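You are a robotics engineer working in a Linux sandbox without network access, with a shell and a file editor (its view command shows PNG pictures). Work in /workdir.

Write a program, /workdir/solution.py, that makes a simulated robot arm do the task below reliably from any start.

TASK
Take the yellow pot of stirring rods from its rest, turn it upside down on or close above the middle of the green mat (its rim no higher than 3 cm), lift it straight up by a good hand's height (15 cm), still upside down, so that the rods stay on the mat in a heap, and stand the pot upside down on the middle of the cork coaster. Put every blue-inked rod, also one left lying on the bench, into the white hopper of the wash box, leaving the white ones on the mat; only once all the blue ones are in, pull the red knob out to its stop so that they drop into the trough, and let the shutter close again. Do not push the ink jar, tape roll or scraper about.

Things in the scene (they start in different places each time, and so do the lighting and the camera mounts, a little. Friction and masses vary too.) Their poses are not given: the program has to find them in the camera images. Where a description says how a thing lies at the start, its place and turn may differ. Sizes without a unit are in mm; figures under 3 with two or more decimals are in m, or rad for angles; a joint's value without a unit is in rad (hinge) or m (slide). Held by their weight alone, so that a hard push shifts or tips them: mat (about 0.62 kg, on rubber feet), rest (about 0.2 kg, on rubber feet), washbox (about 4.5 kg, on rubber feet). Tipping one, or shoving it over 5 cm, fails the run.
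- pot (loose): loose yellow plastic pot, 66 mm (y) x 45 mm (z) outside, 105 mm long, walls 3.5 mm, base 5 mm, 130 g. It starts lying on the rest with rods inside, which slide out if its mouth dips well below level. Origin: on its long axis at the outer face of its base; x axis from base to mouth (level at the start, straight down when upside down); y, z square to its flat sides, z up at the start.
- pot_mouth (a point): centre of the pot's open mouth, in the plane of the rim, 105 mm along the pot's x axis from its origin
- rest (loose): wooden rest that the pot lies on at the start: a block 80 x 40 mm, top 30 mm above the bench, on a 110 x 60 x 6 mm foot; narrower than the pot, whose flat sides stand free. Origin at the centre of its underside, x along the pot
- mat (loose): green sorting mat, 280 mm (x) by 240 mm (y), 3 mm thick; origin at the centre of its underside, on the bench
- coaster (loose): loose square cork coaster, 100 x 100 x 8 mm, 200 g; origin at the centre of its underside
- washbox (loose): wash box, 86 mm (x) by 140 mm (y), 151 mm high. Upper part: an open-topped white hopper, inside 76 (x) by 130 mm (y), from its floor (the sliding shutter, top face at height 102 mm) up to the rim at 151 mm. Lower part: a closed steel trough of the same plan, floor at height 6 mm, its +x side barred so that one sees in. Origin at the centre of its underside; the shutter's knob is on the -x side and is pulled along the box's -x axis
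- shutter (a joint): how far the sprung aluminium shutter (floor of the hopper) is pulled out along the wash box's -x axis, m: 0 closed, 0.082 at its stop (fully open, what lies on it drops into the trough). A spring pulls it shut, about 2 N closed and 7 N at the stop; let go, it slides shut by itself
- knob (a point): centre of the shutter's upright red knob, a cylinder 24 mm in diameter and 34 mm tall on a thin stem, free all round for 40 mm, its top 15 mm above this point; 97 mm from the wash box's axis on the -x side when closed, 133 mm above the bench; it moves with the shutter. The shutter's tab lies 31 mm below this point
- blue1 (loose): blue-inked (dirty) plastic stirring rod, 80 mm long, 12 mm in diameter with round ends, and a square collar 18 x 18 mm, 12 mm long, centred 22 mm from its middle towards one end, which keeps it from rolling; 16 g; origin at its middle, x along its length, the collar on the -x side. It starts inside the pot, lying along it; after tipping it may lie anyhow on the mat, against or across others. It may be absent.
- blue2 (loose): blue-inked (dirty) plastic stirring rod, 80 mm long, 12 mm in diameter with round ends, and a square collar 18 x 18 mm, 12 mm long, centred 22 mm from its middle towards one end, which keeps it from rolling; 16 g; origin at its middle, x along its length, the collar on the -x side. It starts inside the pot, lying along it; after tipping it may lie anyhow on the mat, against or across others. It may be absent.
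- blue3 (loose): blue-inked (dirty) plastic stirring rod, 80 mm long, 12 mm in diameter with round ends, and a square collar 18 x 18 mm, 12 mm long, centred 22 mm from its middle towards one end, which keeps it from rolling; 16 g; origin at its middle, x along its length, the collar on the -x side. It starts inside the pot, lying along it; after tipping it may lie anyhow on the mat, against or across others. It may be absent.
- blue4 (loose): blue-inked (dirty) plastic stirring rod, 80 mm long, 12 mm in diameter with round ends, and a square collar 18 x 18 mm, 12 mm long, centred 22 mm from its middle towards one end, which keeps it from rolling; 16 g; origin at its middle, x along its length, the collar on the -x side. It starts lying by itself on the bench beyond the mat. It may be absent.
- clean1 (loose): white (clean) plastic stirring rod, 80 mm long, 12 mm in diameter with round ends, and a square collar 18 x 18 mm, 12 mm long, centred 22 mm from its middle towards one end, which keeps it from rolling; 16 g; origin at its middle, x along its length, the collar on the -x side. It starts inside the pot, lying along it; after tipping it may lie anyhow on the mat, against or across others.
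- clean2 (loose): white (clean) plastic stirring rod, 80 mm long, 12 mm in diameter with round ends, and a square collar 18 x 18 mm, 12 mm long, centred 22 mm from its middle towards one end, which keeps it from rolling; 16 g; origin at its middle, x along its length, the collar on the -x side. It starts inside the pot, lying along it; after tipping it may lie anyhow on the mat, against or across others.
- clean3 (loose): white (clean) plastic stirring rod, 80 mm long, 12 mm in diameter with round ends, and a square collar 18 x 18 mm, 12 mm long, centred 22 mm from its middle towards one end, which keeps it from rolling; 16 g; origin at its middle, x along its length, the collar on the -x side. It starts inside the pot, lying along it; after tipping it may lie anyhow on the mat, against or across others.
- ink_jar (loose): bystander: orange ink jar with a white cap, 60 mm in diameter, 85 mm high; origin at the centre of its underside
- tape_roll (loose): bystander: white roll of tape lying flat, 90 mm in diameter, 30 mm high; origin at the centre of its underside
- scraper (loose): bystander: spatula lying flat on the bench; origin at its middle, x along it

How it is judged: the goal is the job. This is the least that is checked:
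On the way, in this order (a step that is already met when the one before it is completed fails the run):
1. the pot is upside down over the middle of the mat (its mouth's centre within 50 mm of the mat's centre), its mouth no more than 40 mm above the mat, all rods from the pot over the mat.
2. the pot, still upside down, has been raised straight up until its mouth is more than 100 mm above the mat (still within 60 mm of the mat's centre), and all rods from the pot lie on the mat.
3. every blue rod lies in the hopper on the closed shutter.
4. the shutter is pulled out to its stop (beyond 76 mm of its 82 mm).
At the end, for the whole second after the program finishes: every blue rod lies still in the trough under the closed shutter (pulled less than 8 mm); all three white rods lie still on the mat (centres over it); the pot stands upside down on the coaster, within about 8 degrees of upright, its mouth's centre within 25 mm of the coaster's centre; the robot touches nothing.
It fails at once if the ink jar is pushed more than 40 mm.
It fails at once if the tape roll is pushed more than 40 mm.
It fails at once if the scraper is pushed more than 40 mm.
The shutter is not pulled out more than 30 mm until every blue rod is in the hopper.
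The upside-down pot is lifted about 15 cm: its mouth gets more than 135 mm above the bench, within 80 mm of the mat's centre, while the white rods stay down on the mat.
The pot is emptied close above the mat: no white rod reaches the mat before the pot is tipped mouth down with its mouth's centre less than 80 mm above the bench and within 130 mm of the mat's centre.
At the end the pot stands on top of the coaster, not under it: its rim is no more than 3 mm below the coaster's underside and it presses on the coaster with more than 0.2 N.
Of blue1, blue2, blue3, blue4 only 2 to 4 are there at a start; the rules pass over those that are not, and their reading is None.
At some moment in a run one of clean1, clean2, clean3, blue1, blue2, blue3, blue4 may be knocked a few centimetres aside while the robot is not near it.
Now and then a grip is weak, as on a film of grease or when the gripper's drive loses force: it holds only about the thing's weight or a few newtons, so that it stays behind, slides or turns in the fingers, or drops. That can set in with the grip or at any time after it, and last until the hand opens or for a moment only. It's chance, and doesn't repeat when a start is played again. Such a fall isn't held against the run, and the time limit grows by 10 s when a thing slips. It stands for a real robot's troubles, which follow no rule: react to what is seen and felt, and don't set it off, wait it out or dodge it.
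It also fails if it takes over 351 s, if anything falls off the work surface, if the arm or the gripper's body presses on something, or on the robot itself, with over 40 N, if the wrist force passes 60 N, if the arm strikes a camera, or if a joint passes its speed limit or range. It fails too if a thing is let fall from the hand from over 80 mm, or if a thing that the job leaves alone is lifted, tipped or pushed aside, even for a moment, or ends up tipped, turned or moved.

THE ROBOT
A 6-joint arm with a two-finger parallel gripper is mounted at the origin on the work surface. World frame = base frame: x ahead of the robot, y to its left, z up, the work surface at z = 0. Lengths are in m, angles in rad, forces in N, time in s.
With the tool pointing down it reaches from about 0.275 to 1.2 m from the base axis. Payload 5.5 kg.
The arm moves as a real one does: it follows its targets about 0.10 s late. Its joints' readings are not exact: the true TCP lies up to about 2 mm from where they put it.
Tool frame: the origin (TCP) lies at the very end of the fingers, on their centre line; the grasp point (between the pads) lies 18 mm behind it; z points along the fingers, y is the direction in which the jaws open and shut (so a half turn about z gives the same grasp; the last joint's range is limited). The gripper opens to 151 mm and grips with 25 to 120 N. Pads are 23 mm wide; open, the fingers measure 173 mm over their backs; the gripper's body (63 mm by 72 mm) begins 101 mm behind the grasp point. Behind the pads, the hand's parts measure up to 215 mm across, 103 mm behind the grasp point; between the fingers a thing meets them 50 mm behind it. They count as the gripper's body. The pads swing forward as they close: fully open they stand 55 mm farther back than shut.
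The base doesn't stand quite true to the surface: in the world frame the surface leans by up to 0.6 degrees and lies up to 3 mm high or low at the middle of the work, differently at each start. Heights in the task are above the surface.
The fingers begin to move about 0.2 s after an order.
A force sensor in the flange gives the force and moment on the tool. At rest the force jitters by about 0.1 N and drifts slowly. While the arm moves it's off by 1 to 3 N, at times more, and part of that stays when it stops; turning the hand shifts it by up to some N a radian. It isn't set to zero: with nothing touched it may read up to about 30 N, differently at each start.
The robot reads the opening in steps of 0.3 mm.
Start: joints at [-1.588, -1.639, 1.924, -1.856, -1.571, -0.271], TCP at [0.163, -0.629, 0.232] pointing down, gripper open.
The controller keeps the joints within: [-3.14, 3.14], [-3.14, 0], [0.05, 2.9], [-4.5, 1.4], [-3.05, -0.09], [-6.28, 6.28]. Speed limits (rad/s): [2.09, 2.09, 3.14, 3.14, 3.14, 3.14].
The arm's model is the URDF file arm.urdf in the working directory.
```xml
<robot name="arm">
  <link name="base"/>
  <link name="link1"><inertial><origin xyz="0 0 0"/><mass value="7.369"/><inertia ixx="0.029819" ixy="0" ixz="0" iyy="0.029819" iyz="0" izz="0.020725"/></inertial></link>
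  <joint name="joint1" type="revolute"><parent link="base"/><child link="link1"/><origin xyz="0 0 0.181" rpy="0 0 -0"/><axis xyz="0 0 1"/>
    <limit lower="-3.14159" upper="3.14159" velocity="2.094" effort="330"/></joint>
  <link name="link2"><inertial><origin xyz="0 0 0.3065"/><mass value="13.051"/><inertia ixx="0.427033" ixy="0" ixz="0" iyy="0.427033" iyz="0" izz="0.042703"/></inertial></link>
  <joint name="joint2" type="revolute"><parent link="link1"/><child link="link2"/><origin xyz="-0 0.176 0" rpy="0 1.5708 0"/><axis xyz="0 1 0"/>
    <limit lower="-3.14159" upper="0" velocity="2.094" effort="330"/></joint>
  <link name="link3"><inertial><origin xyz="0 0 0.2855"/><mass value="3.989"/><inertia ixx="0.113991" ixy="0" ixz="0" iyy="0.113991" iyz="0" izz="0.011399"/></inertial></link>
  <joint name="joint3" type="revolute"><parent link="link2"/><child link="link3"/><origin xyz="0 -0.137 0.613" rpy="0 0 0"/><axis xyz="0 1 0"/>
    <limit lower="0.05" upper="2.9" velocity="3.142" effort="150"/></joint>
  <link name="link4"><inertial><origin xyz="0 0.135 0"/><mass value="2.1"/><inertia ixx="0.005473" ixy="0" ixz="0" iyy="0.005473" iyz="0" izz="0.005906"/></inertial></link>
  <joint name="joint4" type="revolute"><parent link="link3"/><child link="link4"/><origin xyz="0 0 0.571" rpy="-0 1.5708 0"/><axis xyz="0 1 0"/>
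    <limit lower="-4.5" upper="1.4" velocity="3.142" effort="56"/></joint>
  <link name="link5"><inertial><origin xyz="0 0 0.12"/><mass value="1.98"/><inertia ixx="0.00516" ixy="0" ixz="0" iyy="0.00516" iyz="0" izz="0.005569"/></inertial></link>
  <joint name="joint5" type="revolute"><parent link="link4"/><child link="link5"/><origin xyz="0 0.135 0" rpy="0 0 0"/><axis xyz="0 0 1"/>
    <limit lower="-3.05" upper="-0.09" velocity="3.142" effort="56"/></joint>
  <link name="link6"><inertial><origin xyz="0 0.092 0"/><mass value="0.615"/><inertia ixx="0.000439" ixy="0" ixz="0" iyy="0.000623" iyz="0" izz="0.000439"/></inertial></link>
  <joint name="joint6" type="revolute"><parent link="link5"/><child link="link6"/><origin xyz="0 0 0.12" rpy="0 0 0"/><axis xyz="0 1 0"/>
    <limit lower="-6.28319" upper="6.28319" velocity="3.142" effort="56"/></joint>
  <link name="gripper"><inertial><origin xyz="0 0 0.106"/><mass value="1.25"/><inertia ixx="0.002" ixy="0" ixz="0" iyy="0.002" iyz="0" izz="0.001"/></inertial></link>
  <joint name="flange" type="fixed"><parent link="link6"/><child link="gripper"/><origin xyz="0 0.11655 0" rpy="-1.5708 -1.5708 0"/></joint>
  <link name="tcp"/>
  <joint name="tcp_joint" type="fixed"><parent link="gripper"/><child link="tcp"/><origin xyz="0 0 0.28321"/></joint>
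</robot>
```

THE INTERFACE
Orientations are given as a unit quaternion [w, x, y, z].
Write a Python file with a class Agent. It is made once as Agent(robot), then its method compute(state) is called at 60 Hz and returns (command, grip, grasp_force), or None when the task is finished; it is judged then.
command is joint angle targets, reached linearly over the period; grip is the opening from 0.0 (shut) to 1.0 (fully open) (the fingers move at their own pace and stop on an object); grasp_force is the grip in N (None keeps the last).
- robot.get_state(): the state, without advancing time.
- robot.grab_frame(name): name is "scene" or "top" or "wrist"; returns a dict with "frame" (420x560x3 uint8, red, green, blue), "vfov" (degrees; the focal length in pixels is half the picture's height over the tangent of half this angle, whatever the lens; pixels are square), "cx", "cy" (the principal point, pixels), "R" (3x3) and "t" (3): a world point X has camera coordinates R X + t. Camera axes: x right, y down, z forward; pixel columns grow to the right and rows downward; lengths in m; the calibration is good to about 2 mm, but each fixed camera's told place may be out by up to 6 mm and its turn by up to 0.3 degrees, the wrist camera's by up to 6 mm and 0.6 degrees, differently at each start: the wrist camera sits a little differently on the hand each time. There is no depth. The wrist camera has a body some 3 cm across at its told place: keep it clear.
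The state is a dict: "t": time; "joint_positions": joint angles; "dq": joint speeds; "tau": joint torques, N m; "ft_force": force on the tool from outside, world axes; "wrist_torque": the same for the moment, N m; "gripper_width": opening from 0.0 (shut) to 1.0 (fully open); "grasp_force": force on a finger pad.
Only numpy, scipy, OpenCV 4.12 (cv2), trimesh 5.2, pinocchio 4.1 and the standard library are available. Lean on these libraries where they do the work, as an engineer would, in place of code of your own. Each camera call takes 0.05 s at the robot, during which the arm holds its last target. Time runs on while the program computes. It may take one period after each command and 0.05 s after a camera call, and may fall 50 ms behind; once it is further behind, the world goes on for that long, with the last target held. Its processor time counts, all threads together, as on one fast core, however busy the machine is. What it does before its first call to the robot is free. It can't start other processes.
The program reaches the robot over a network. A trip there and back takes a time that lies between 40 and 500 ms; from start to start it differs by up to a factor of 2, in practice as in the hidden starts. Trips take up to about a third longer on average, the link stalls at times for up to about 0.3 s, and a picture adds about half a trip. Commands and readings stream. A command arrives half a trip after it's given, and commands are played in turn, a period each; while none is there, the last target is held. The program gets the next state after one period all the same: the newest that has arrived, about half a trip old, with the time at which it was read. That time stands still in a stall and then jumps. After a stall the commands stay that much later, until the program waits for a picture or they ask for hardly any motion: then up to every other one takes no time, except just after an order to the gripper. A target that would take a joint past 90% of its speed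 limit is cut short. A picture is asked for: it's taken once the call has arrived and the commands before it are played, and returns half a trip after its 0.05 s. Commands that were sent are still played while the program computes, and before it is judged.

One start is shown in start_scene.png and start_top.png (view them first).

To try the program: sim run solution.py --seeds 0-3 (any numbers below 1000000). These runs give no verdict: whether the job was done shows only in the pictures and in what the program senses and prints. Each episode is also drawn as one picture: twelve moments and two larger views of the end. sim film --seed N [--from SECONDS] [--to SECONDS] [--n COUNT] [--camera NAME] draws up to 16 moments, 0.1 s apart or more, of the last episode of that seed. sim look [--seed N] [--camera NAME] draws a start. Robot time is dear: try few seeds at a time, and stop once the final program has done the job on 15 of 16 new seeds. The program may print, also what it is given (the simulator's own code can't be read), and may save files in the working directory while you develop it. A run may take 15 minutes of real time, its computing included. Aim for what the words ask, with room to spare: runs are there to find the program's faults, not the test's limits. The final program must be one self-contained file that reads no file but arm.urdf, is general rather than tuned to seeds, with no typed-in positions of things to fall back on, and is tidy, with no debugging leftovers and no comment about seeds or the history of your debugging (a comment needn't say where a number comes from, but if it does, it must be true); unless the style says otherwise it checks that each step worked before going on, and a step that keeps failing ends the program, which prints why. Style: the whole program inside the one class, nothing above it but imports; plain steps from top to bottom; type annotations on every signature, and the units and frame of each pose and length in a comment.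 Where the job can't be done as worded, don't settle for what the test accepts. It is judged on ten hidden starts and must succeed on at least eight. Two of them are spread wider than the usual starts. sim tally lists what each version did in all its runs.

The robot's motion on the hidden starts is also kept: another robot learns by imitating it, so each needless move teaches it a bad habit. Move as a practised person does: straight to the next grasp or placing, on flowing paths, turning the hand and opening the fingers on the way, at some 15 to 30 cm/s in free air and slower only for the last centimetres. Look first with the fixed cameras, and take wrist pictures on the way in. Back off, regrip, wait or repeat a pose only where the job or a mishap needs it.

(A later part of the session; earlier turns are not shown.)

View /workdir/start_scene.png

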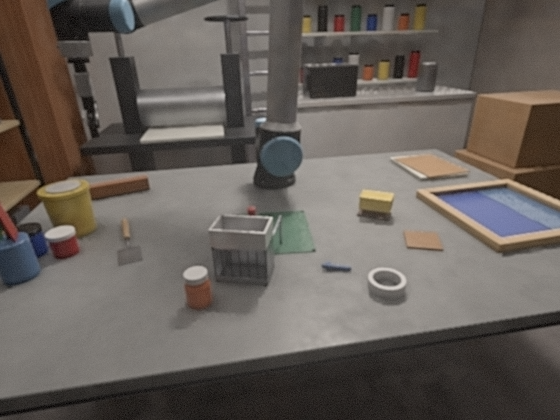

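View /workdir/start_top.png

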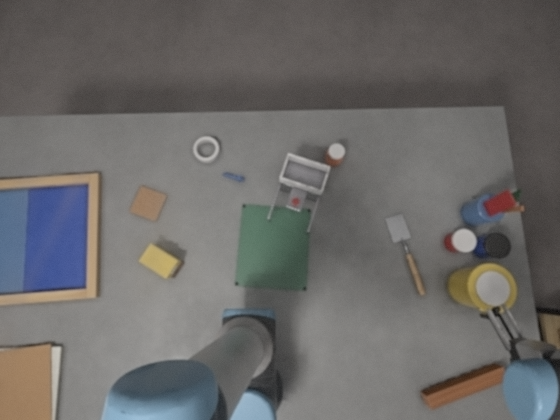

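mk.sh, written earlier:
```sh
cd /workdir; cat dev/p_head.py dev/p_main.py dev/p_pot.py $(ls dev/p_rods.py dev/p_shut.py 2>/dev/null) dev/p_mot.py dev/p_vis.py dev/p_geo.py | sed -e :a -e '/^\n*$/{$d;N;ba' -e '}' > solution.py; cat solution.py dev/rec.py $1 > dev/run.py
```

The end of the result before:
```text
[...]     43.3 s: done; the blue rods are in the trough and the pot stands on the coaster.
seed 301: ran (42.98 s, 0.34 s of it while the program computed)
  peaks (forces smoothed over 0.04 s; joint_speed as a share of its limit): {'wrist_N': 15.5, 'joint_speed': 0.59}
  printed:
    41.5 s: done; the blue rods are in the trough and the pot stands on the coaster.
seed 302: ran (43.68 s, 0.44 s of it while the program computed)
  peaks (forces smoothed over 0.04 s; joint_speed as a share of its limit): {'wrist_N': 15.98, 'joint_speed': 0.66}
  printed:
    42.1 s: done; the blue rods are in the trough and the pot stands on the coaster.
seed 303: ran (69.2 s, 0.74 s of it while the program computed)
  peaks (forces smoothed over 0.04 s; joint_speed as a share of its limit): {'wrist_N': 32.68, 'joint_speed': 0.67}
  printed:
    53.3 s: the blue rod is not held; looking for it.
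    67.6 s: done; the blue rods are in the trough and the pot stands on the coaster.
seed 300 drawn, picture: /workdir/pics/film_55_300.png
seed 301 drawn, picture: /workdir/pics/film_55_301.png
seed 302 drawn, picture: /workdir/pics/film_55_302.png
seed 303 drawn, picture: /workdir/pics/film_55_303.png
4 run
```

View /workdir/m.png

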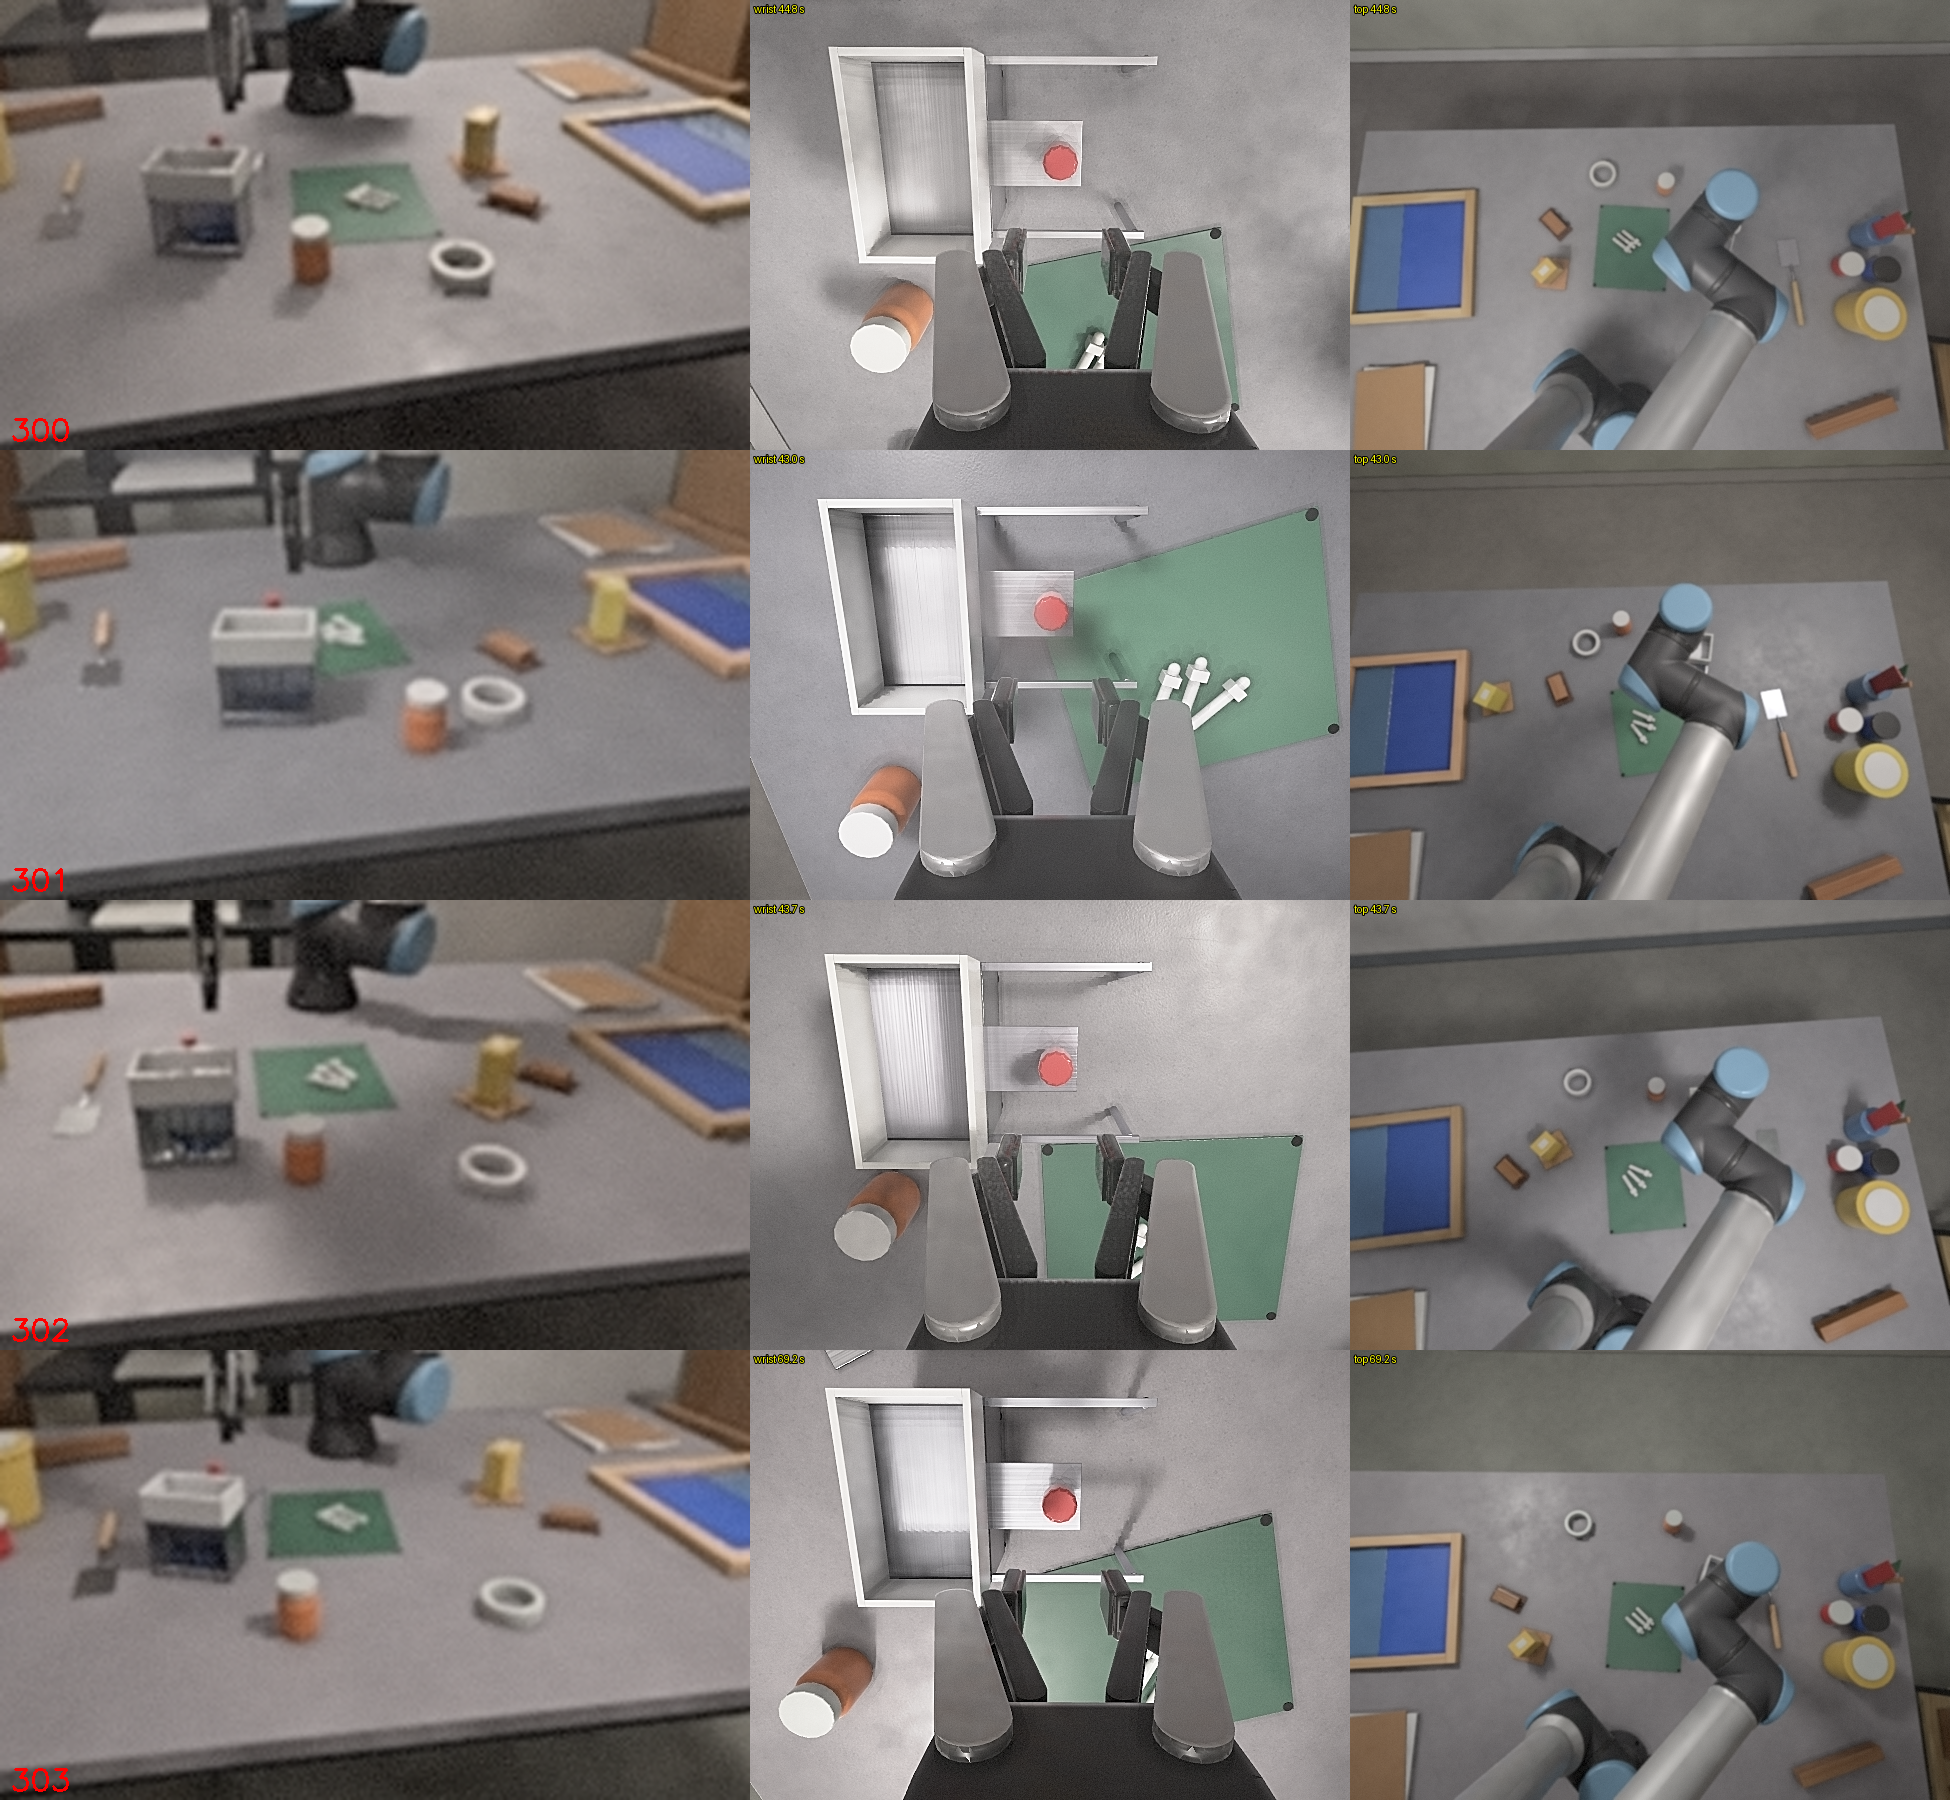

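```bash
cd /workdir && sh dev/mk.sh dev/early.py; sim run dev/run.py --seeds 303 & sim run dev/run.py --seeds 300; wait; python3 dev/pk.py data/r_*; md5sum solution.py
```

```text
seed 300: ran (19.2 s, 0.22 s of it while the program computed)
  peaks (forces smoothed over 0.04 s; joint_speed as a share of its limit): {'wrist_N': 13.25, 'joint_speed': 0.5}
  printed:
    data/r_1799224706_2109.pkl
    9.1 inhand 20.5 [ 45.8   0.  -38.2] yaw 45.0 bench [-0.02 -0.01] -0.5 6
    12.9 inhand 20.7 [ 45.3  -0.3 -37.4] yaw 45.0 bench [-0.02 -0.01] -0.5 6
    14.7 inhand 19.9 [ 45.8   0.  -36.4] yaw 45.0 bench [-0.02 -0.01] -0.5 6
    16.3 creep hit, left [  0.   -0.  -12.4   0.    0. ]
    17.7 s: stopped, because enough.
seed 300 drawn, picture: /workdir/pics/film_56_300.png
1 run
seed 303: ran (23.56 s, 0.22 s of it while the program computed)
  peaks (forces smoothed over 0.04 s; joint_speed as a share of its limit): {'wrist_N': 35.48, 'joint_speed': 0.67}
  printed:
    data/r_1799224706_97f0.pkl
    10.3 inhand 20.8 [ 45.5  -0.2 -37.2] yaw 44.0 bench [0.05 0.12] 0.1 5
    12.4 creep hit, left [  8.4   8.    0.8   0.  -14.3]
    13.5 creep hit, left [ 0.   0.  -9.8  0.   0. ]
    14.8 creep hit, left [ 0.   0.  -9.2  0.   0. ]
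    16.1 inhand 19.2 [ 46.2  -0.4 -36.7] yaw 44.0 bench [0.05 0.12] 0.1 5
    18.3 inhand 19.5 [ 46.1  -0.4 -36.4] yaw 44.0 bench [0.05 0.12] 0.1 5
    20.5 creep hit, left [ -0.  -0. -10.   0.   0.]
    21.9 s: stopped, because enough.
seed 303 drawn, picture: /workdir/pics/film_57_303.png
1 run
data/r_1799224706_2109.pkl
   16.4 [ 3.  4. 16.] empty_pot_and_put_it_down/stand_pot_on_coaster/open_fingers
data/r_1799224706_97f0.pkl
   12.5 [-9. -2. 43.] empty_pot_and_put_it_down/turn_pot_over/move/command
   13.6 [-4.  0. 43.] empty_pot_and_put_it_down/turn_pot_over/move/command
   15.0 [-1. -2. 35.] empty_pot_and_put_it_down/turn_pot_over/move/command
   20.7 [ 3.  4. 28.] empty_pot_and_put_it_down/stand_pot_on_coaster/open_fingers
a95475dfeccb97f4bbc84bc94382969b  solution.py
```

```bash
cd /workdir && cat > dev/t11.py <<'E'
from t3 import *
for fn in sys.argv[1:]:
  S,F=load(fn); I=[f for f in F if f['tag']=='inspect'][:2]; M=[f for f in F if f['tag']=='measure_pot_in_hand']
  if len(I)<2 or 'ctx' not in I[0] or any('find_lost_pot' in s[4] for s in S): continue
  y=M[0]['p'][3]; vs=[V(f) for f in I]; c=a.places['mat'][:3,3]; rods=a.find_rods(vs,c+.035*a.heading(y)+[0,0,.003]); o=[]
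  for r in rods:
    if r.near and r.score>.5:
        P=a.rod_points(r.ends,[-.04,-.022,.04,0])-c; u=P@a.heading(y)*1e3; o.append('%d/%d/%d(h%d,e%d)'%(u[0],u[1],u[2],(r.ends[0,2]-r.floor)*1e3,a.inside_mat(P[3]+c)*1e3))
  print(fn[-8:],round(np.degrees(y)),' '.join(o))
E
python3 dev/t11.py data/old/r_179922*; sim film --seed 303 --from 10.6 --to 16 --n 16 --camera scene; cp pics/$(ls -t pics|head -1) m3.png; python3 -c "
import cv2,numpy as np
im=cv2.imread('m3.png'); T=[cv2.resize(im[r*225+75:r*225+140,c*300+120:c*300+195],None,fx=5,fy=5,interpolation=cv2.INTER_CUBIC) for r in range(4) for c in range(4)]
cv2.imwrite('m3.png',np.vstack([np.hstack(T[i:i+4]) for i in range(0,16,4)]))"; python3 dev/fl.py data/r_*97f0* 12.1 12.9 2;  python3 dev/fl.py data/r_*97f0* 13.3 13.8 2; python3 dev/fl.py data/r_*97f0* 20.3 20.9 2
```

View /workdir/m3.png

```text
432e.pkl 41 -27/-9/52(h8,e77) -4/13/75(h8,e98) -4/13/75(h9,e99) -11/6/68(h8,e87)
e68d.pkl 47 -16/1/63(h9,e70) 2/20/82(h8,e69) 0/17/78(h9,e97) 0/17/78(h8,e88)
1248.pkl 40 6/22/75(h27,e88) 3/20/78(h9,e74) -16/1/63(h8,e67) -3/14/75(h9,e79) 2/19/81(h10,e93) -9/8/69(h8,e102)
a038.pkl 29 26/42/98(h23,e67) 8/26/88(h11,e94) 14/32/93(h10,e80) 15/33/94(h10,e87) 77/59/-1(h4,e75)
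0a38.pkl 26 -1/13/64(h29,e107) -1/15/73(h10,e87) -8/8/68(h8,e53) -6/11/73(h9,e89) -6/11/72(h9,e101) 56/40/-14(h33,e110)
59eb.pkl 12 -9/8/69(h10,e101) -33/-16/41(h12,e101) -26/-10/44(h9,e79) 2/20/82(h12,e97) 12/29/87(h9,e86) 10/28/89(h10,e85)
6516.pkl 29 -28/-10/49(h10,e97) 16/34/96(h10,e90) 8/26/87(h11,e81) 14/32/93(h12,e64) 24/42/103(h8,e75)
dfc3.pkl 41 -24/-6/54(h9,e100) -19/-2/58(h12,e100) 31/45/93(h8,e49) -9/8/69(h9,e105) -6/11/73(h9,e97) -1/15/75(h8,e77)
df1d.pkl 37 -5/12/73(h9,e83) -28/-10/50(h11,e117) 5/23/85(h9,e88) 81/65/7(h8,e63)
4ef0.pkl 48 -33/-16/40(h11,e111) -31/-17/31(h11,e100) -46/-29/29(h8,e108) -8/9/71(h9,e99) 1/19/80(h8,e80) 93/75/13(h10,e85)
a7f7.pkl 36 -11/6/68(h10,e95) 3/18/73(h9,e59) 2/16/68(h9,e89) 13/30/92(h9,e68) 15/33/93(h10,e87) 29/43/93(h10,e69)
cca9.pkl 40 -41/-24/35(h11,e106) -11/6/68(h9,e99) -46/-28/33(h9,e113)
d5f8.pkl 38 -27/-9/51(h8,e105) -2/14/76(h8,e97) -8/9/70(h9,e101) -8/9/70(h8,e80)
dbf7.pkl 30 -17/-2/51(h9,e104) 26/40/90(h9,e42) 10/28/89(h9,e83) 20/38/98(h12,e85) -6/10/70(h8,e88)
picture: /workdir/pics/part_16_303.png
12.12 [ 374.  -125.3   77.6] [ 44. -57.] | [ 371.8 -127.3   77. ] -53.0 [-18.   10.4  14.4] 65.6 27.8 ['creep', 'command']
12.16 [ 374.4 -125.    77.6] [ 44. -57.] | [ 372.1 -127.    77.3] -54.0 [-17.6  10.5  14.5] 65.6 27.8 ['creep', 'command']
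12.18 [ 374.7 -124.6   77.7] [ 44. -58.] | [ 372.3 -126.8   77.3] -54.0 [-17.1  10.9  14.6] 65.6 27.8 ['creep', 'command']
12.22 [ 375.  -124.3   77.7] [ 44. -59.] | [ 372.7 -126.5   77.5] -55.0 [-16.7  11.4  13.7] 65.6 27.8 ['creep', 'command']
12.26 [ 375.3 -124.    77.7] [ 44. -59.] | [ 373.  -126.2   77.5] -55.0 [-16.9  11.   14. ] 65.6 27.9 ['creep', 'command']
12.29 [ 375.7 -123.7   77.8] [ 44. -60.] | [ 373.3 -125.9   77.5] -56.0 [-17.   10.7  15.8] 65.6 27.8 ['creep', 'command']
12.32 [ 376.  -123.4   77.8] [ 44. -60.] | [ 373.5 -125.7   77.6] -56.0 [-16.5  10.8  16.8] 65.6 27.8 ['creep', 'command']
12.36 [ 372.9 -126.3   77.5] [ 44. -55.] | [ 373.9 -125.5   77.7] -57.0 [-17.9  10.5  25.6] 65.6 28.1 ['move', 'command']
12.39 [ 372.9 -126.3   77.5] [ 44. -55.] | [ 374.2 -125.3   77.9] -57.0 [-19.8  10.5  31.7] 65.6 28.3 ['move', 'command']
12.43 [ 372.9 -126.2   77.6] [ 44. -55.] | [ 374.5 -125.1   78.2] -58.0 [-21.6  10.2  38.4] 65.6 28.5 ['move', 'command']
12.45 [ 372.8 -125.7   77.8] [ 44. -55.] | [ 374.8 -125.    78.4] -58.0 [-22.5  10.4  43.1] 65.6 28.7 ['move', 'command']
12.49 [ 372.6 -124.8   78.3] [ 44. -56.] | [ 375.2 -124.7   78.7] -59.0 [-24.1  10.2  50. ] 65.6 28.9 ['move', 'command']
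12.53 [ 372.4 -123.6   79. ] [ 44. -57.] | [ 375.5 -124.6   79. ] -59.0 [-18.5  14.9  52.5] 65.6 29.1 ['move', 'command']
12.55 [ 372.1 -122.    79.9] [ 44. -58.] | [ 375.1 -124.9   78.5] -59.0 [-15.6  14.   37.9] 65.6 29.0 ['move', 'command']
12.59 [ 371.7 -120.3   80.9] [ 44. -59.] | [ 374.3 -125.5   77.6] -57.0 [-18.1   9.3  18.9] 65.6 28.0 ['move', 'command']
12.62 [ 371.4 -118.6   81.8] [ 44. -60.] | [ 374.  -125.6   77.5] -56.0 [-18.3   9.3  15.7] 65.6 27.8 ['move', 'command']
12.64 [ 371.1 -116.9   82.8] [ 44. -61.] | [ 373.6 -125.8   77.6] -56.0 [-18.5   9.9  15.9] 65.6 27.8 ['move', 'command']
12.69 [ 370.7 -115.2   83.7] [ 44. -63.] | [ 373.1 -125.6   78.2] -56.0 [-17.7  10.1  14.9] 65.6 27.8 ['move', 'command']
12.72 [ 370.4 -113.4   84.7] [ 44. -64.] | [ 372.8 -125.    78.6] -56.0 [-17.7  10.1  14.8] 65.6 27.8 ['move', 'command']
12.76 [ 370.1 -111.7   85.7] [ 44. -65.] | [ 372.4 -124.    79.2] -57.0 [-17.    9.7  14.1] 65.6 27.8 ['move', 'command']
12.78 [ 369.7 -110.    86.6] [ 44. -66.] | [ 372.2 -123.1   79.7] -57.0 [-17.1  10.5  14.1] 65.6 27.8 ['move', 'command']
12.82 [ 369.4 -108.4   87.5] [ 44. -67.] | [ 371.8 -121.2   80.7] -58.0 [-16.5  10.7  14.5] 65.6 27.8 ['move', 'command']
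12.85 [ 369.2 -107.1   88.2] [ 44. -68.] | [ 371.6 -120.    81.3] -59.0 [-15.7  10.7  14.1] 65.6 27.8 ['move', 'command']
12.88 [ 369.  -106.1   88.8] [ 44. -69.] | [ 371.3 -118.7   81.9] -60.0 [-16.9  10.9  14.2] 65.6 27.8 ['move', 'command']
13.32 [ 368.8 -105.3   85.7] [ 44. -69.] | [ 368.9 -105.3   88.6] -69.0 [-15.6  11.6  14.7] 65.6 27.9 ['creep', 'command']
13.36 [ 368.8 -105.3   85.2] [ 44. -69.] | [ 368.9 -105.3   88.3] -69.0 [-15.7  11.6  15.1] 65.6 27.9 ['creep', 'command']
13.38 [ 368.8 -105.3   84.8] [ 44. -69.] | [ 368.9 -105.3   88. ] -69.0 [-15.9  11.3  15.5] 65.6 27.8 ['creep', 'command']
13.41 [ 368.8 -105.3   84.3] [ 44. -69.] | [ 368.8 -105.3   87.7] -69.0 [-15.8  11.3  16.1] 65.6 27.8 ['creep', 'command']
13.46 [ 368.8 -105.3   83.9] [ 44. -69.] | [ 368.8 -105.3   87.1] -69.0 [-15.8  11.4  17.7] 65.6 27.8 ['creep', 'command']
13.49 [ 368.8 -105.3   88.1] [ 44. -69.] | [ 368.8 -105.4   86.8] -69.0 [-16.6  11.1  24.2] 65.6 28.0 ['move', 'command']
13.53 [ 368.8 -105.3   88.1] [ 44. -69.] | [ 368.8 -105.4   86.5] -69.0 [-17.5  11.1  31.4] 65.6 28.2 ['move', 'command']
13.56 [ 369.  -105.5   88.1] [ 44. -69.] | [ 368.8 -105.5   86.3] -69.0 [-18.3  11.6  38.3] 65.6 28.4 ['move', 'command']
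13.59 [ 369.3 -105.9   88.1] [ 44. -69.] | [ 368.8 -105.6   86.1] -69.0 [-18.5  12.1  45.5] 65.6 28.6 ['move', 'command']
13.61 [ 370.  -106.6   88.1] [ 44. -69.] | [ 368.9 -105.6   86. ] -69.0 [-18.8  12.4  48.9] 65.6 28.7 ['move', 'command']
13.66 [ 371.  -107.6   88.1] [ 44. -69.] | [ 368.8 -105.7   86. ] -69.0 [-18.1  11.9  44. ] 65.6 28.7 ['move', 'command']
13.69 [ 372.3 -108.9   88.1] [ 44. -69.] | [ 368.8 -105.6   86.8] -69.0 [-16.6  11.9  21.5] 65.6 28.0 ['move', 'command']
13.72 [ 373.7 -110.4   88.1] [ 44. -69.] | [ 368.8 -105.5   87.2] -69.0 [-15.9  12.3  15.8] 65.6 27.9 ['move', 'command']
13.75 [ 375.1 -111.8   88.1] [ 44. -69.] | [ 369.  -105.4   87.6] -69.0 [-16.1  12.5  15. ] 65.6 27.9 ['move', 'command']
13.79 [ 376.4 -113.3   88.1] [ 44. -69.] | [ 369.1 -105.6   87.9] -69.0 [-16.3  12.2  14.7] 65.6 27.9 ['move', 'command']
20.31 [340.7 258.9  55.2] [ 44. -71.] | [340.8 258.9  56.9] -71.0 [-15.9  11.6  14.4] 65.6 27.9 ['creep', 'command']
20.34 [340.7 258.9  55. ] [ 44. -71.] | [340.8 259.   56.7] -71.0 [-16.1  11.9  14.5] 65.6 27.9 ['creep', 'command']
20.38 [340.7 258.9  54.8] [ 44. -71.] | [340.8 259.   56.4] -71.0 [-16.1  11.5  14.5] 65.6 27.9 ['creep', 'command']
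20.42 [340.7 258.9  54.5] [ 44. -71.] | [340.8 259.   56.2] -71.0 [-15.9  11.9  14.4] 65.6 27.9 ['creep', 'command']
20.45 [340.7 258.9  54.3] [ 44. -71.] | [340.8 259.   56. ] -71.0 [-15.8  11.6  14.3] 65.6 27.9 ['creep', 'command']
20.48 [340.7 258.9  54.1] [ 44. -71.] | [340.8 259.   55.7] -71.0 [-16.1  11.9  14.3] 65.6 27.9 ['creep', 'command']
20.51 [340.7 258.9  56.2] [ 44. -71.] | [340.8 258.9  55.6] -71.0 [-15.   12.9  19. ] 65.6 28.0 ['creep', 'command']
20.55 [340.7 258.9  56.2] [ 44. -71.] | [340.8 258.9  55.5] -71.0 [-14.2  14.2  23.1] 65.6 28.2 ['stand_pot_on_coaster', 'open_fingers']
20.57 [340.7 258.9  56.2] [ 44. -71.] | [340.8 259.   55.5] -71.0 [-13.9  14.5  25.3] 65.6 28.3 ['stand_pot_on_coaster', 'open_fingers']
20.62 [340.7 258.9  56.2] [ 44. -71.] | [340.8 259.   55.4] -71.0 [-13.5  15.4  29.8] 65.6 28.5 ['stand_pot_on_coaster', 'open_fingers']
20.64 [340.7 258.9  56.2] [ 44. -71.] | [340.8 259.   55.4] -71.0 [-13.4  15.3  32.2] 65.6 28.6 ['stand_pot_on_coaster', 'open_fingers']
20.68 [340.7 258.9  56.2] [ 44. -71.] | [340.8 259.   55.3] -71.0 [-12.8  16.1  36.5] 65.6 28.7 ['stand_pot_on_coaster', 'open_fingers']
20.72 [340.7 258.9  56.2] [ 44. -71.] | [340.8 258.9  55.5] -71.0 [-13.1  15.6  31.4] 65.6 28.8 ['stand_pot_on_coaster', 'open_fingers']
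20.75 [340.7 258.9  56.2] [ 44. -71.] | [340.8 259.   55.7] -71.0 [-16.8  11.4  16.2] 65.6 27.9 ['stand_pot_on_coaster', 'open_fingers']
20.78 [340.7 258.9  56.2] [ 44. -71.] | [340.8 259.   55.8] -71.0 [-16.3  11.8  14.5] 65.6 27.8 ['stand_pot_on_coaster', 'open_fingers']
20.81 [340.7 258.9  56.2] [ 44. -71.] | [340.8 259.   55.9] -71.0 [-16.1  11.5  14.5] 65.6 27.8 ['stand_pot_on_coaster', 'open_fingers']
20.85 [340.7 258.9  56.2] [ 44. -71.] | [340.8 259.   56. ] -71.0 [-16.   11.7  14.5] 65.6 27.9 ['stand_pot_on_coaster', 'open_fingers']
20.87 [340.7 258.9  56.2] [ 44. -71.] | [340.8 259.   56.1] -71.0 [-16.1  11.9  14.5] 65.6 27.9 ['stand_pot_on_coaster', 'open_fingers']
```

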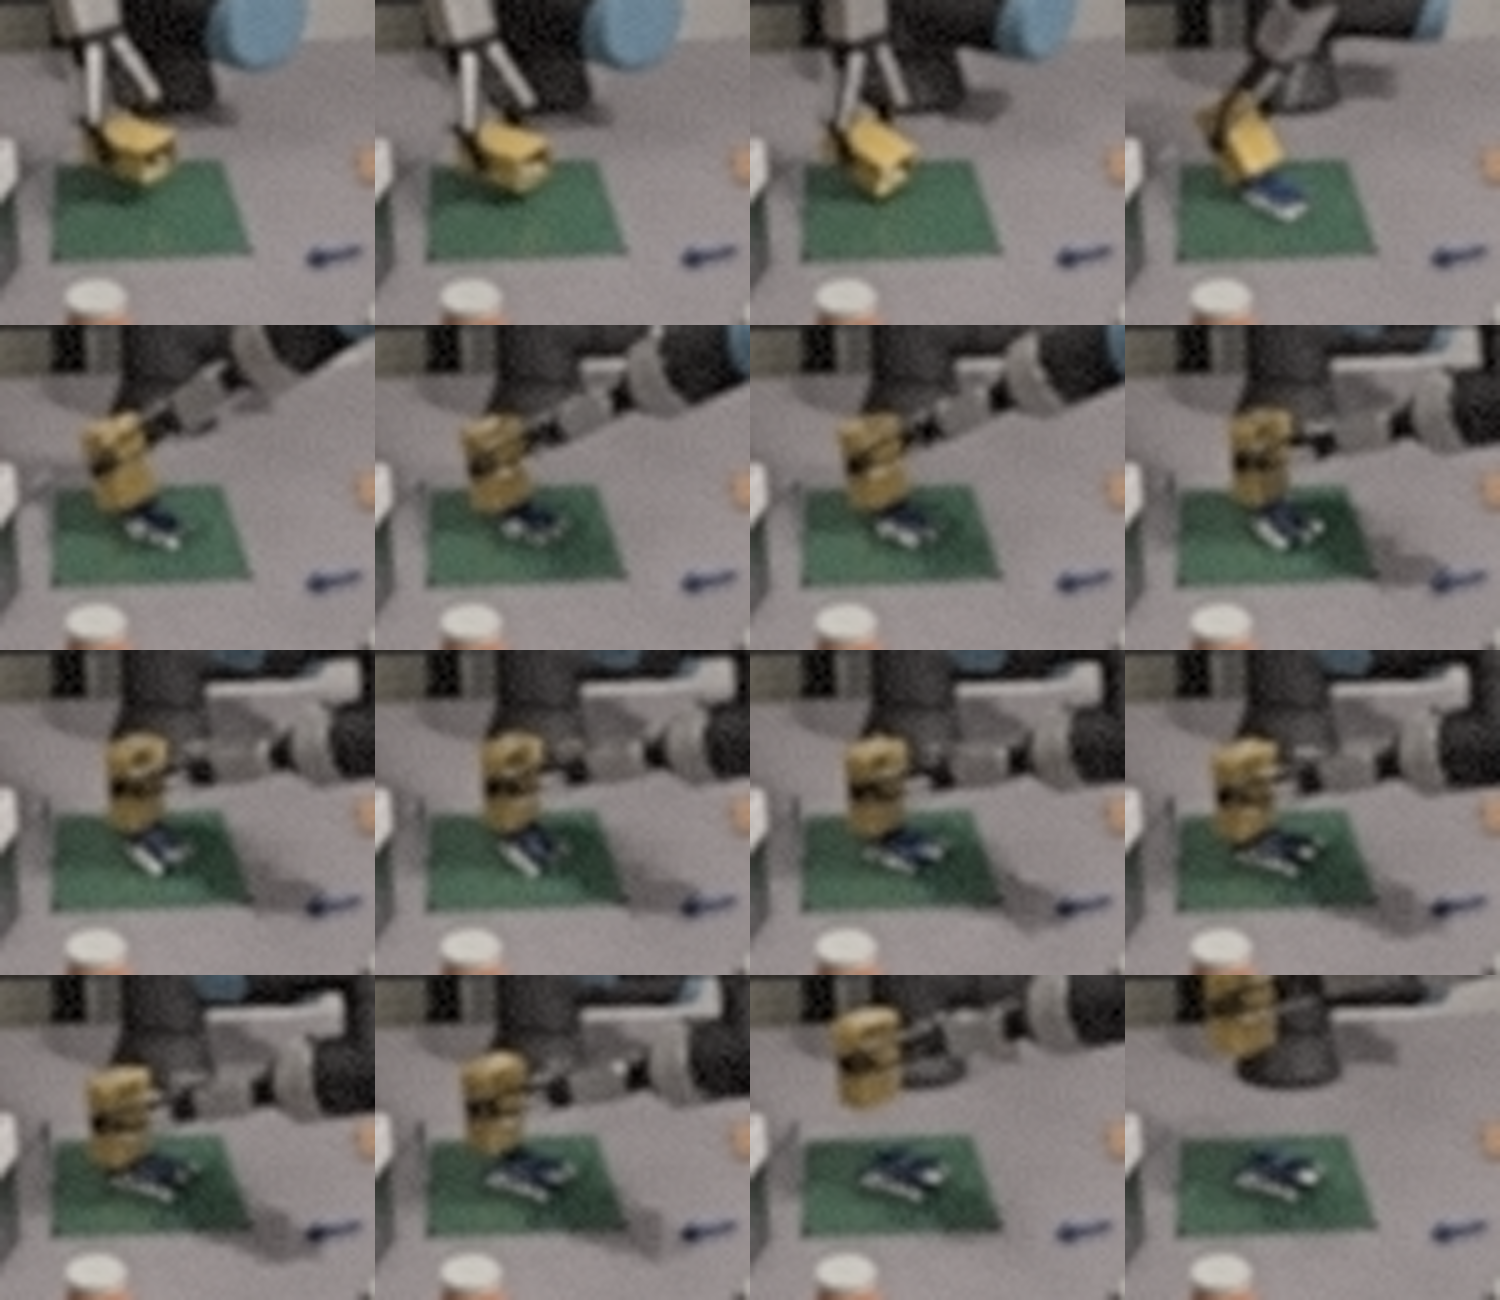

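```bash
cd /workdir && python3 - <<'E'
import sys; sys.path.insert(0,'dev'); from ed import *
rep('p_pot.py','''        The upper lip may meet rods that lie two deep, so its last centimetre is felt. If it does,
        the rim nudges the top ones off sideways and comes down again.
''','''        The upper lip may meet rods that lie two deep, so its last centimetre is felt. If it does,
        the rim comes down behind them and slides back low, pushing the top ones ahead.
''')
sub('p_pot.py','        touched = yield from self.creep(down, 1.0','        yield from self.move([(self.shifted(self.pose, self.LIFT)','''        if (yield from self.creep(down, 1.2, self.UP, 4.5)):
            for back in (0.02, 0.04):
                behind = down - np.r_[back * self.heading(yaw), 0, 0]
                high = self.shifted(behind, self.HEAP_HEIGHT - self.RIM_HEIGHT)
                yield from self.move([(high, 0.06)], 0.25)
                if not (yield from self.creep(behind, 1.3, self.UP, 4.5)):
                    break
            else:
                self.report("the rods keep the rim more than 3 cm above the mat")
            yield from self.move([(np.r_[down[:2], self.pose[2:]], 0.04)], 0.25)
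''')
rep('p_pot.py','''        The level pot is over the mat's middle. Its lip is short of that by the time the rods slide
        out ahead of it, and draws back a little more from them as the upper lip comes down.
''','''        The level pot is over the mat's middle. Its lip is a little short of that while the rods
        slide out ahead of it, and then draws back so that the upper lip comes down behind them.
''')
rep('p_pot.py','np.radians([0, 37.5, 45, 75]), [-0.025, 0.033, 0.035, 0.048]','np.radians([0, 36, 55, 73]), [-0.025, 0.013, 0.018, 0.05]')
rep('p_pot.py','2.25, self.UP, 3.0','2.25, self.UP, 2.0')
rep('p_rods.py','+ 0.035 * self.heading(self.heap_yaw)','+ 0.045 * self.heading(self.heap_yaw)')
rep('t11.py','c+.035*','c+.045*')
E
cat > dev/early2.py <<'E'

_B2=Agent
class Agent(_B2):
    def choose_grasp(s,*a): raise s.Failure('enough')
E
sh dev/mk.sh dev/early2.py; mv data/r_* data/old/; for s in 303 200 10 104; do sim run dev/run.py --seeds $s > o$s.txt & done; wait; cat o303.txt o200.txt o10.txt o104.txt; rm o*.txt; python3 dev/pk.py data/r_*; python3 dev/t11.py data/r_*; python3 dev/t4.py 0 99 data/r_*; python3 dev/t10.py
```

View /workdir/m.png

```text
seed 303: ran (25.05 s, 0.38 s of it while the program computed)
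  peaks (forces smoothed over 0.04 s; joint_speed as a share of its limit): {'wrist_N': 29.31, 'joint_speed': 0.72}
  printed:
    data/r_1799224859_0710.pkl
    10.3 inhand 20.2 [ 46.7  -0.1 -34.6] yaw 44.0 bench [0.1  0.08] -0.2 6
    14.4 inhand 20.3 [ 46.6  -0.2 -35. ] yaw 44.0 bench [0.1  0.08] -0.2 6
    16.6 inhand 20.3 [ 46.5  -0.2 -34.7] yaw 44.0 bench [0.1  0.08] -0.2 6
    18.8 creep hit, left [  0.   -0.  -10.5   0.    0. ]
    23.3 rods 2 b1.4[26,17] b1.3[30,19] b1.3[25,21] clutter 107
    23.3 s: stopped, because enough.
seed 303 drawn, picture: /workdir/pics/film_58_303.png
1 run
seed 200: ran (22.91 s, 0.35 s of it while the program computed)
  peaks (forces smoothed over 0.04 s; joint_speed as a share of its limit): {'wrist_N': 11.81, 'joint_speed': 0.61}
  printed:
    data/r_1799224859_ec79.pkl
    9.7 inhand 19.4 [ 45.9  -0.3 -37.5] yaw 34.0 bench [ 0.11 -0.27] 0.4 6
    13.7 inhand 19.8 [ 45.9  -0.3 -37.2] yaw 34.0 bench [ 0.11 -0.27] 0.4 6
    15.6 inhand 19.4 [ 45.7  -0.3 -37.3] yaw 34.0 bench [ 0.11 -0.27] 0.4 6
    17.1 creep hit, left [  0.    0.  -13.7  -0.   -0. ]
    21.2 rods 2 b1.4[27,16] b1.3[9,6] w1.8[11,6] w1.8[10,7] clutter 7
    21.2 s: stopped, because enough.
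seed 200 drawn, picture: /workdir/pics/film_60_200.png
1 run
seed 10: ran (22.93 s, 0.34 s of it while the program computed)
  peaks (forces smoothed over 0.04 s; joint_speed as a share of its limit): {'wrist_N': 12.46, 'joint_speed': 0.72}
  printed:
    data/r_1799224859_2b1a.pkl
    9.5 inhand 18.0 [ 47.9  -0.4 -28.1] yaw 41.0 bench [-0.49  0.24] 3.6 6
    13.6 inhand 19.8 [ 47.6   0.2 -30.9] yaw 41.0 bench [-0.49  0.24] 3.6 6
    15.4 inhand 19.5 [ 48.   -0.1 -31.5] yaw 41.0 bench [-0.49  0.24] 3.6 6
    17.1 creep hit, left [  0.    0.  -12.6   0.    0. ]
    21.2 rods 2 b1.5[29,16] b1.4[26,22] b1.4[32,6] w1.3[15,7] clutter 3
    21.2 s: stopped, because enough.
seed 10 drawn, picture: /workdir/pics/film_59_10.png
1 run
seed 104: ran (22.47 s, 0.34 s of it while the program computed)
  peaks (forces smoothed over 0.04 s; joint_speed as a share of its limit): {'wrist_N': 13.75, 'joint_speed': 0.65}
  printed:
    data/r_1799224859_66dc.pkl
    9.3 inhand 20.5 [ 45.9   0.1 -34.9] yaw 28.0 bench [-0.31  0.29] 0.3 5
    13.3 inhand 20.2 [ 46.    0.  -34.3] yaw 28.0 bench [-0.31  0.29] 0.3 5
    15.2 inhand 20.3 [ 46.   -0.  -34.4] yaw 28.0 bench [-0.31  0.29] 0.3 5
    16.8 creep hit, left [  0.    0.  -12.6  -0.    0. ]
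    20.9 rods 2 b1.4[25,20] b1.4[28,23] b1.2[10,7] w1.7[10,6] clutter 8
    20.9 s: stopped, because enough.
seed 104 drawn, picture: /workdir/pics/film_61_104.png
1 run
data/r_1799224859_0710.pkl
   19.1 [ 5.  7. 37.] empty_pot_and_put_it_down/stand_pot_on_coaster/open_fingers
data/r_1799224859_2b1a.pkl
   17.3 [ 3.  3. 15.] empty_pot_and_put_it_down/stand_pot_on_coaster/open_fingers
data/r_1799224859_66dc.pkl
   7.1 [-5. -1. 16.] empty_pot_and_put_it_down/take_pot/take_hold/command
   17.0 [ 4.  2. 16.] empty_pot_and_put_it_down/stand_pot_on_coaster/open_fingers
data/r_1799224859_ec79.pkl
   17.2 [-3. -0. 17.] empty_pot_and_put_it_down/stand_pot_on_coaster/open_fingers
0710.pkl 44 -3/14/75(h25,e80) -4/13/75(h25,e102) -4/13/75(h25,e93)
2b1a.pkl 41 -3/14/75(h26,e92) -2/14/75(h26,e79) 1/17/71(h32,e96) 5/23/84(h13,e97)
66dc.pkl 28 -4/13/75(h24,e102) -4/13/75(h25,e95) 4/20/77(h10,e57) 6/23/85(h12,e77)
ec79.pkl 34 -4/13/74(h23,e97) -3/13/74(h9,e76) -2/15/77(h9,e96) 17/32/86(h9,e54)
0710.pkl 23.3333 b1.4[27,18] b1.3[29,18] b1.3[25,21] 107
2b1a.pkl 21.2417 b1.5[28,15] b1.4[26,21] b1.4[32,7] w1.3[14,8] 3
66dc.pkl 20.85 b1.5[26,23] b1.4[25,21] b1.2[10,7] w1.7[10,6] 7
ec79.pkl 21.2333 b1.4[24,15] b1.3[9,6] w1.8[11,6] w1.8[10,7] w0.8[8,6] 0
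222 222
[[  0.031   0.025   0.029   0.028   0.032 -40.    -30.   ]
 [  0.052   0.034   0.035   0.031   0.034 -20.      0.   ]
 [  0.1     0.058   0.058   0.04    0.041 -10.      0.   ]
 [  0.232   0.116   0.098   0.062   0.07    0.      0.   ]
 [  0.35    0.191   0.126   0.11    0.133  19.      0.   ]
 [  0.471   0.258   0.197   0.184   0.247  50.     20.   ]]
```

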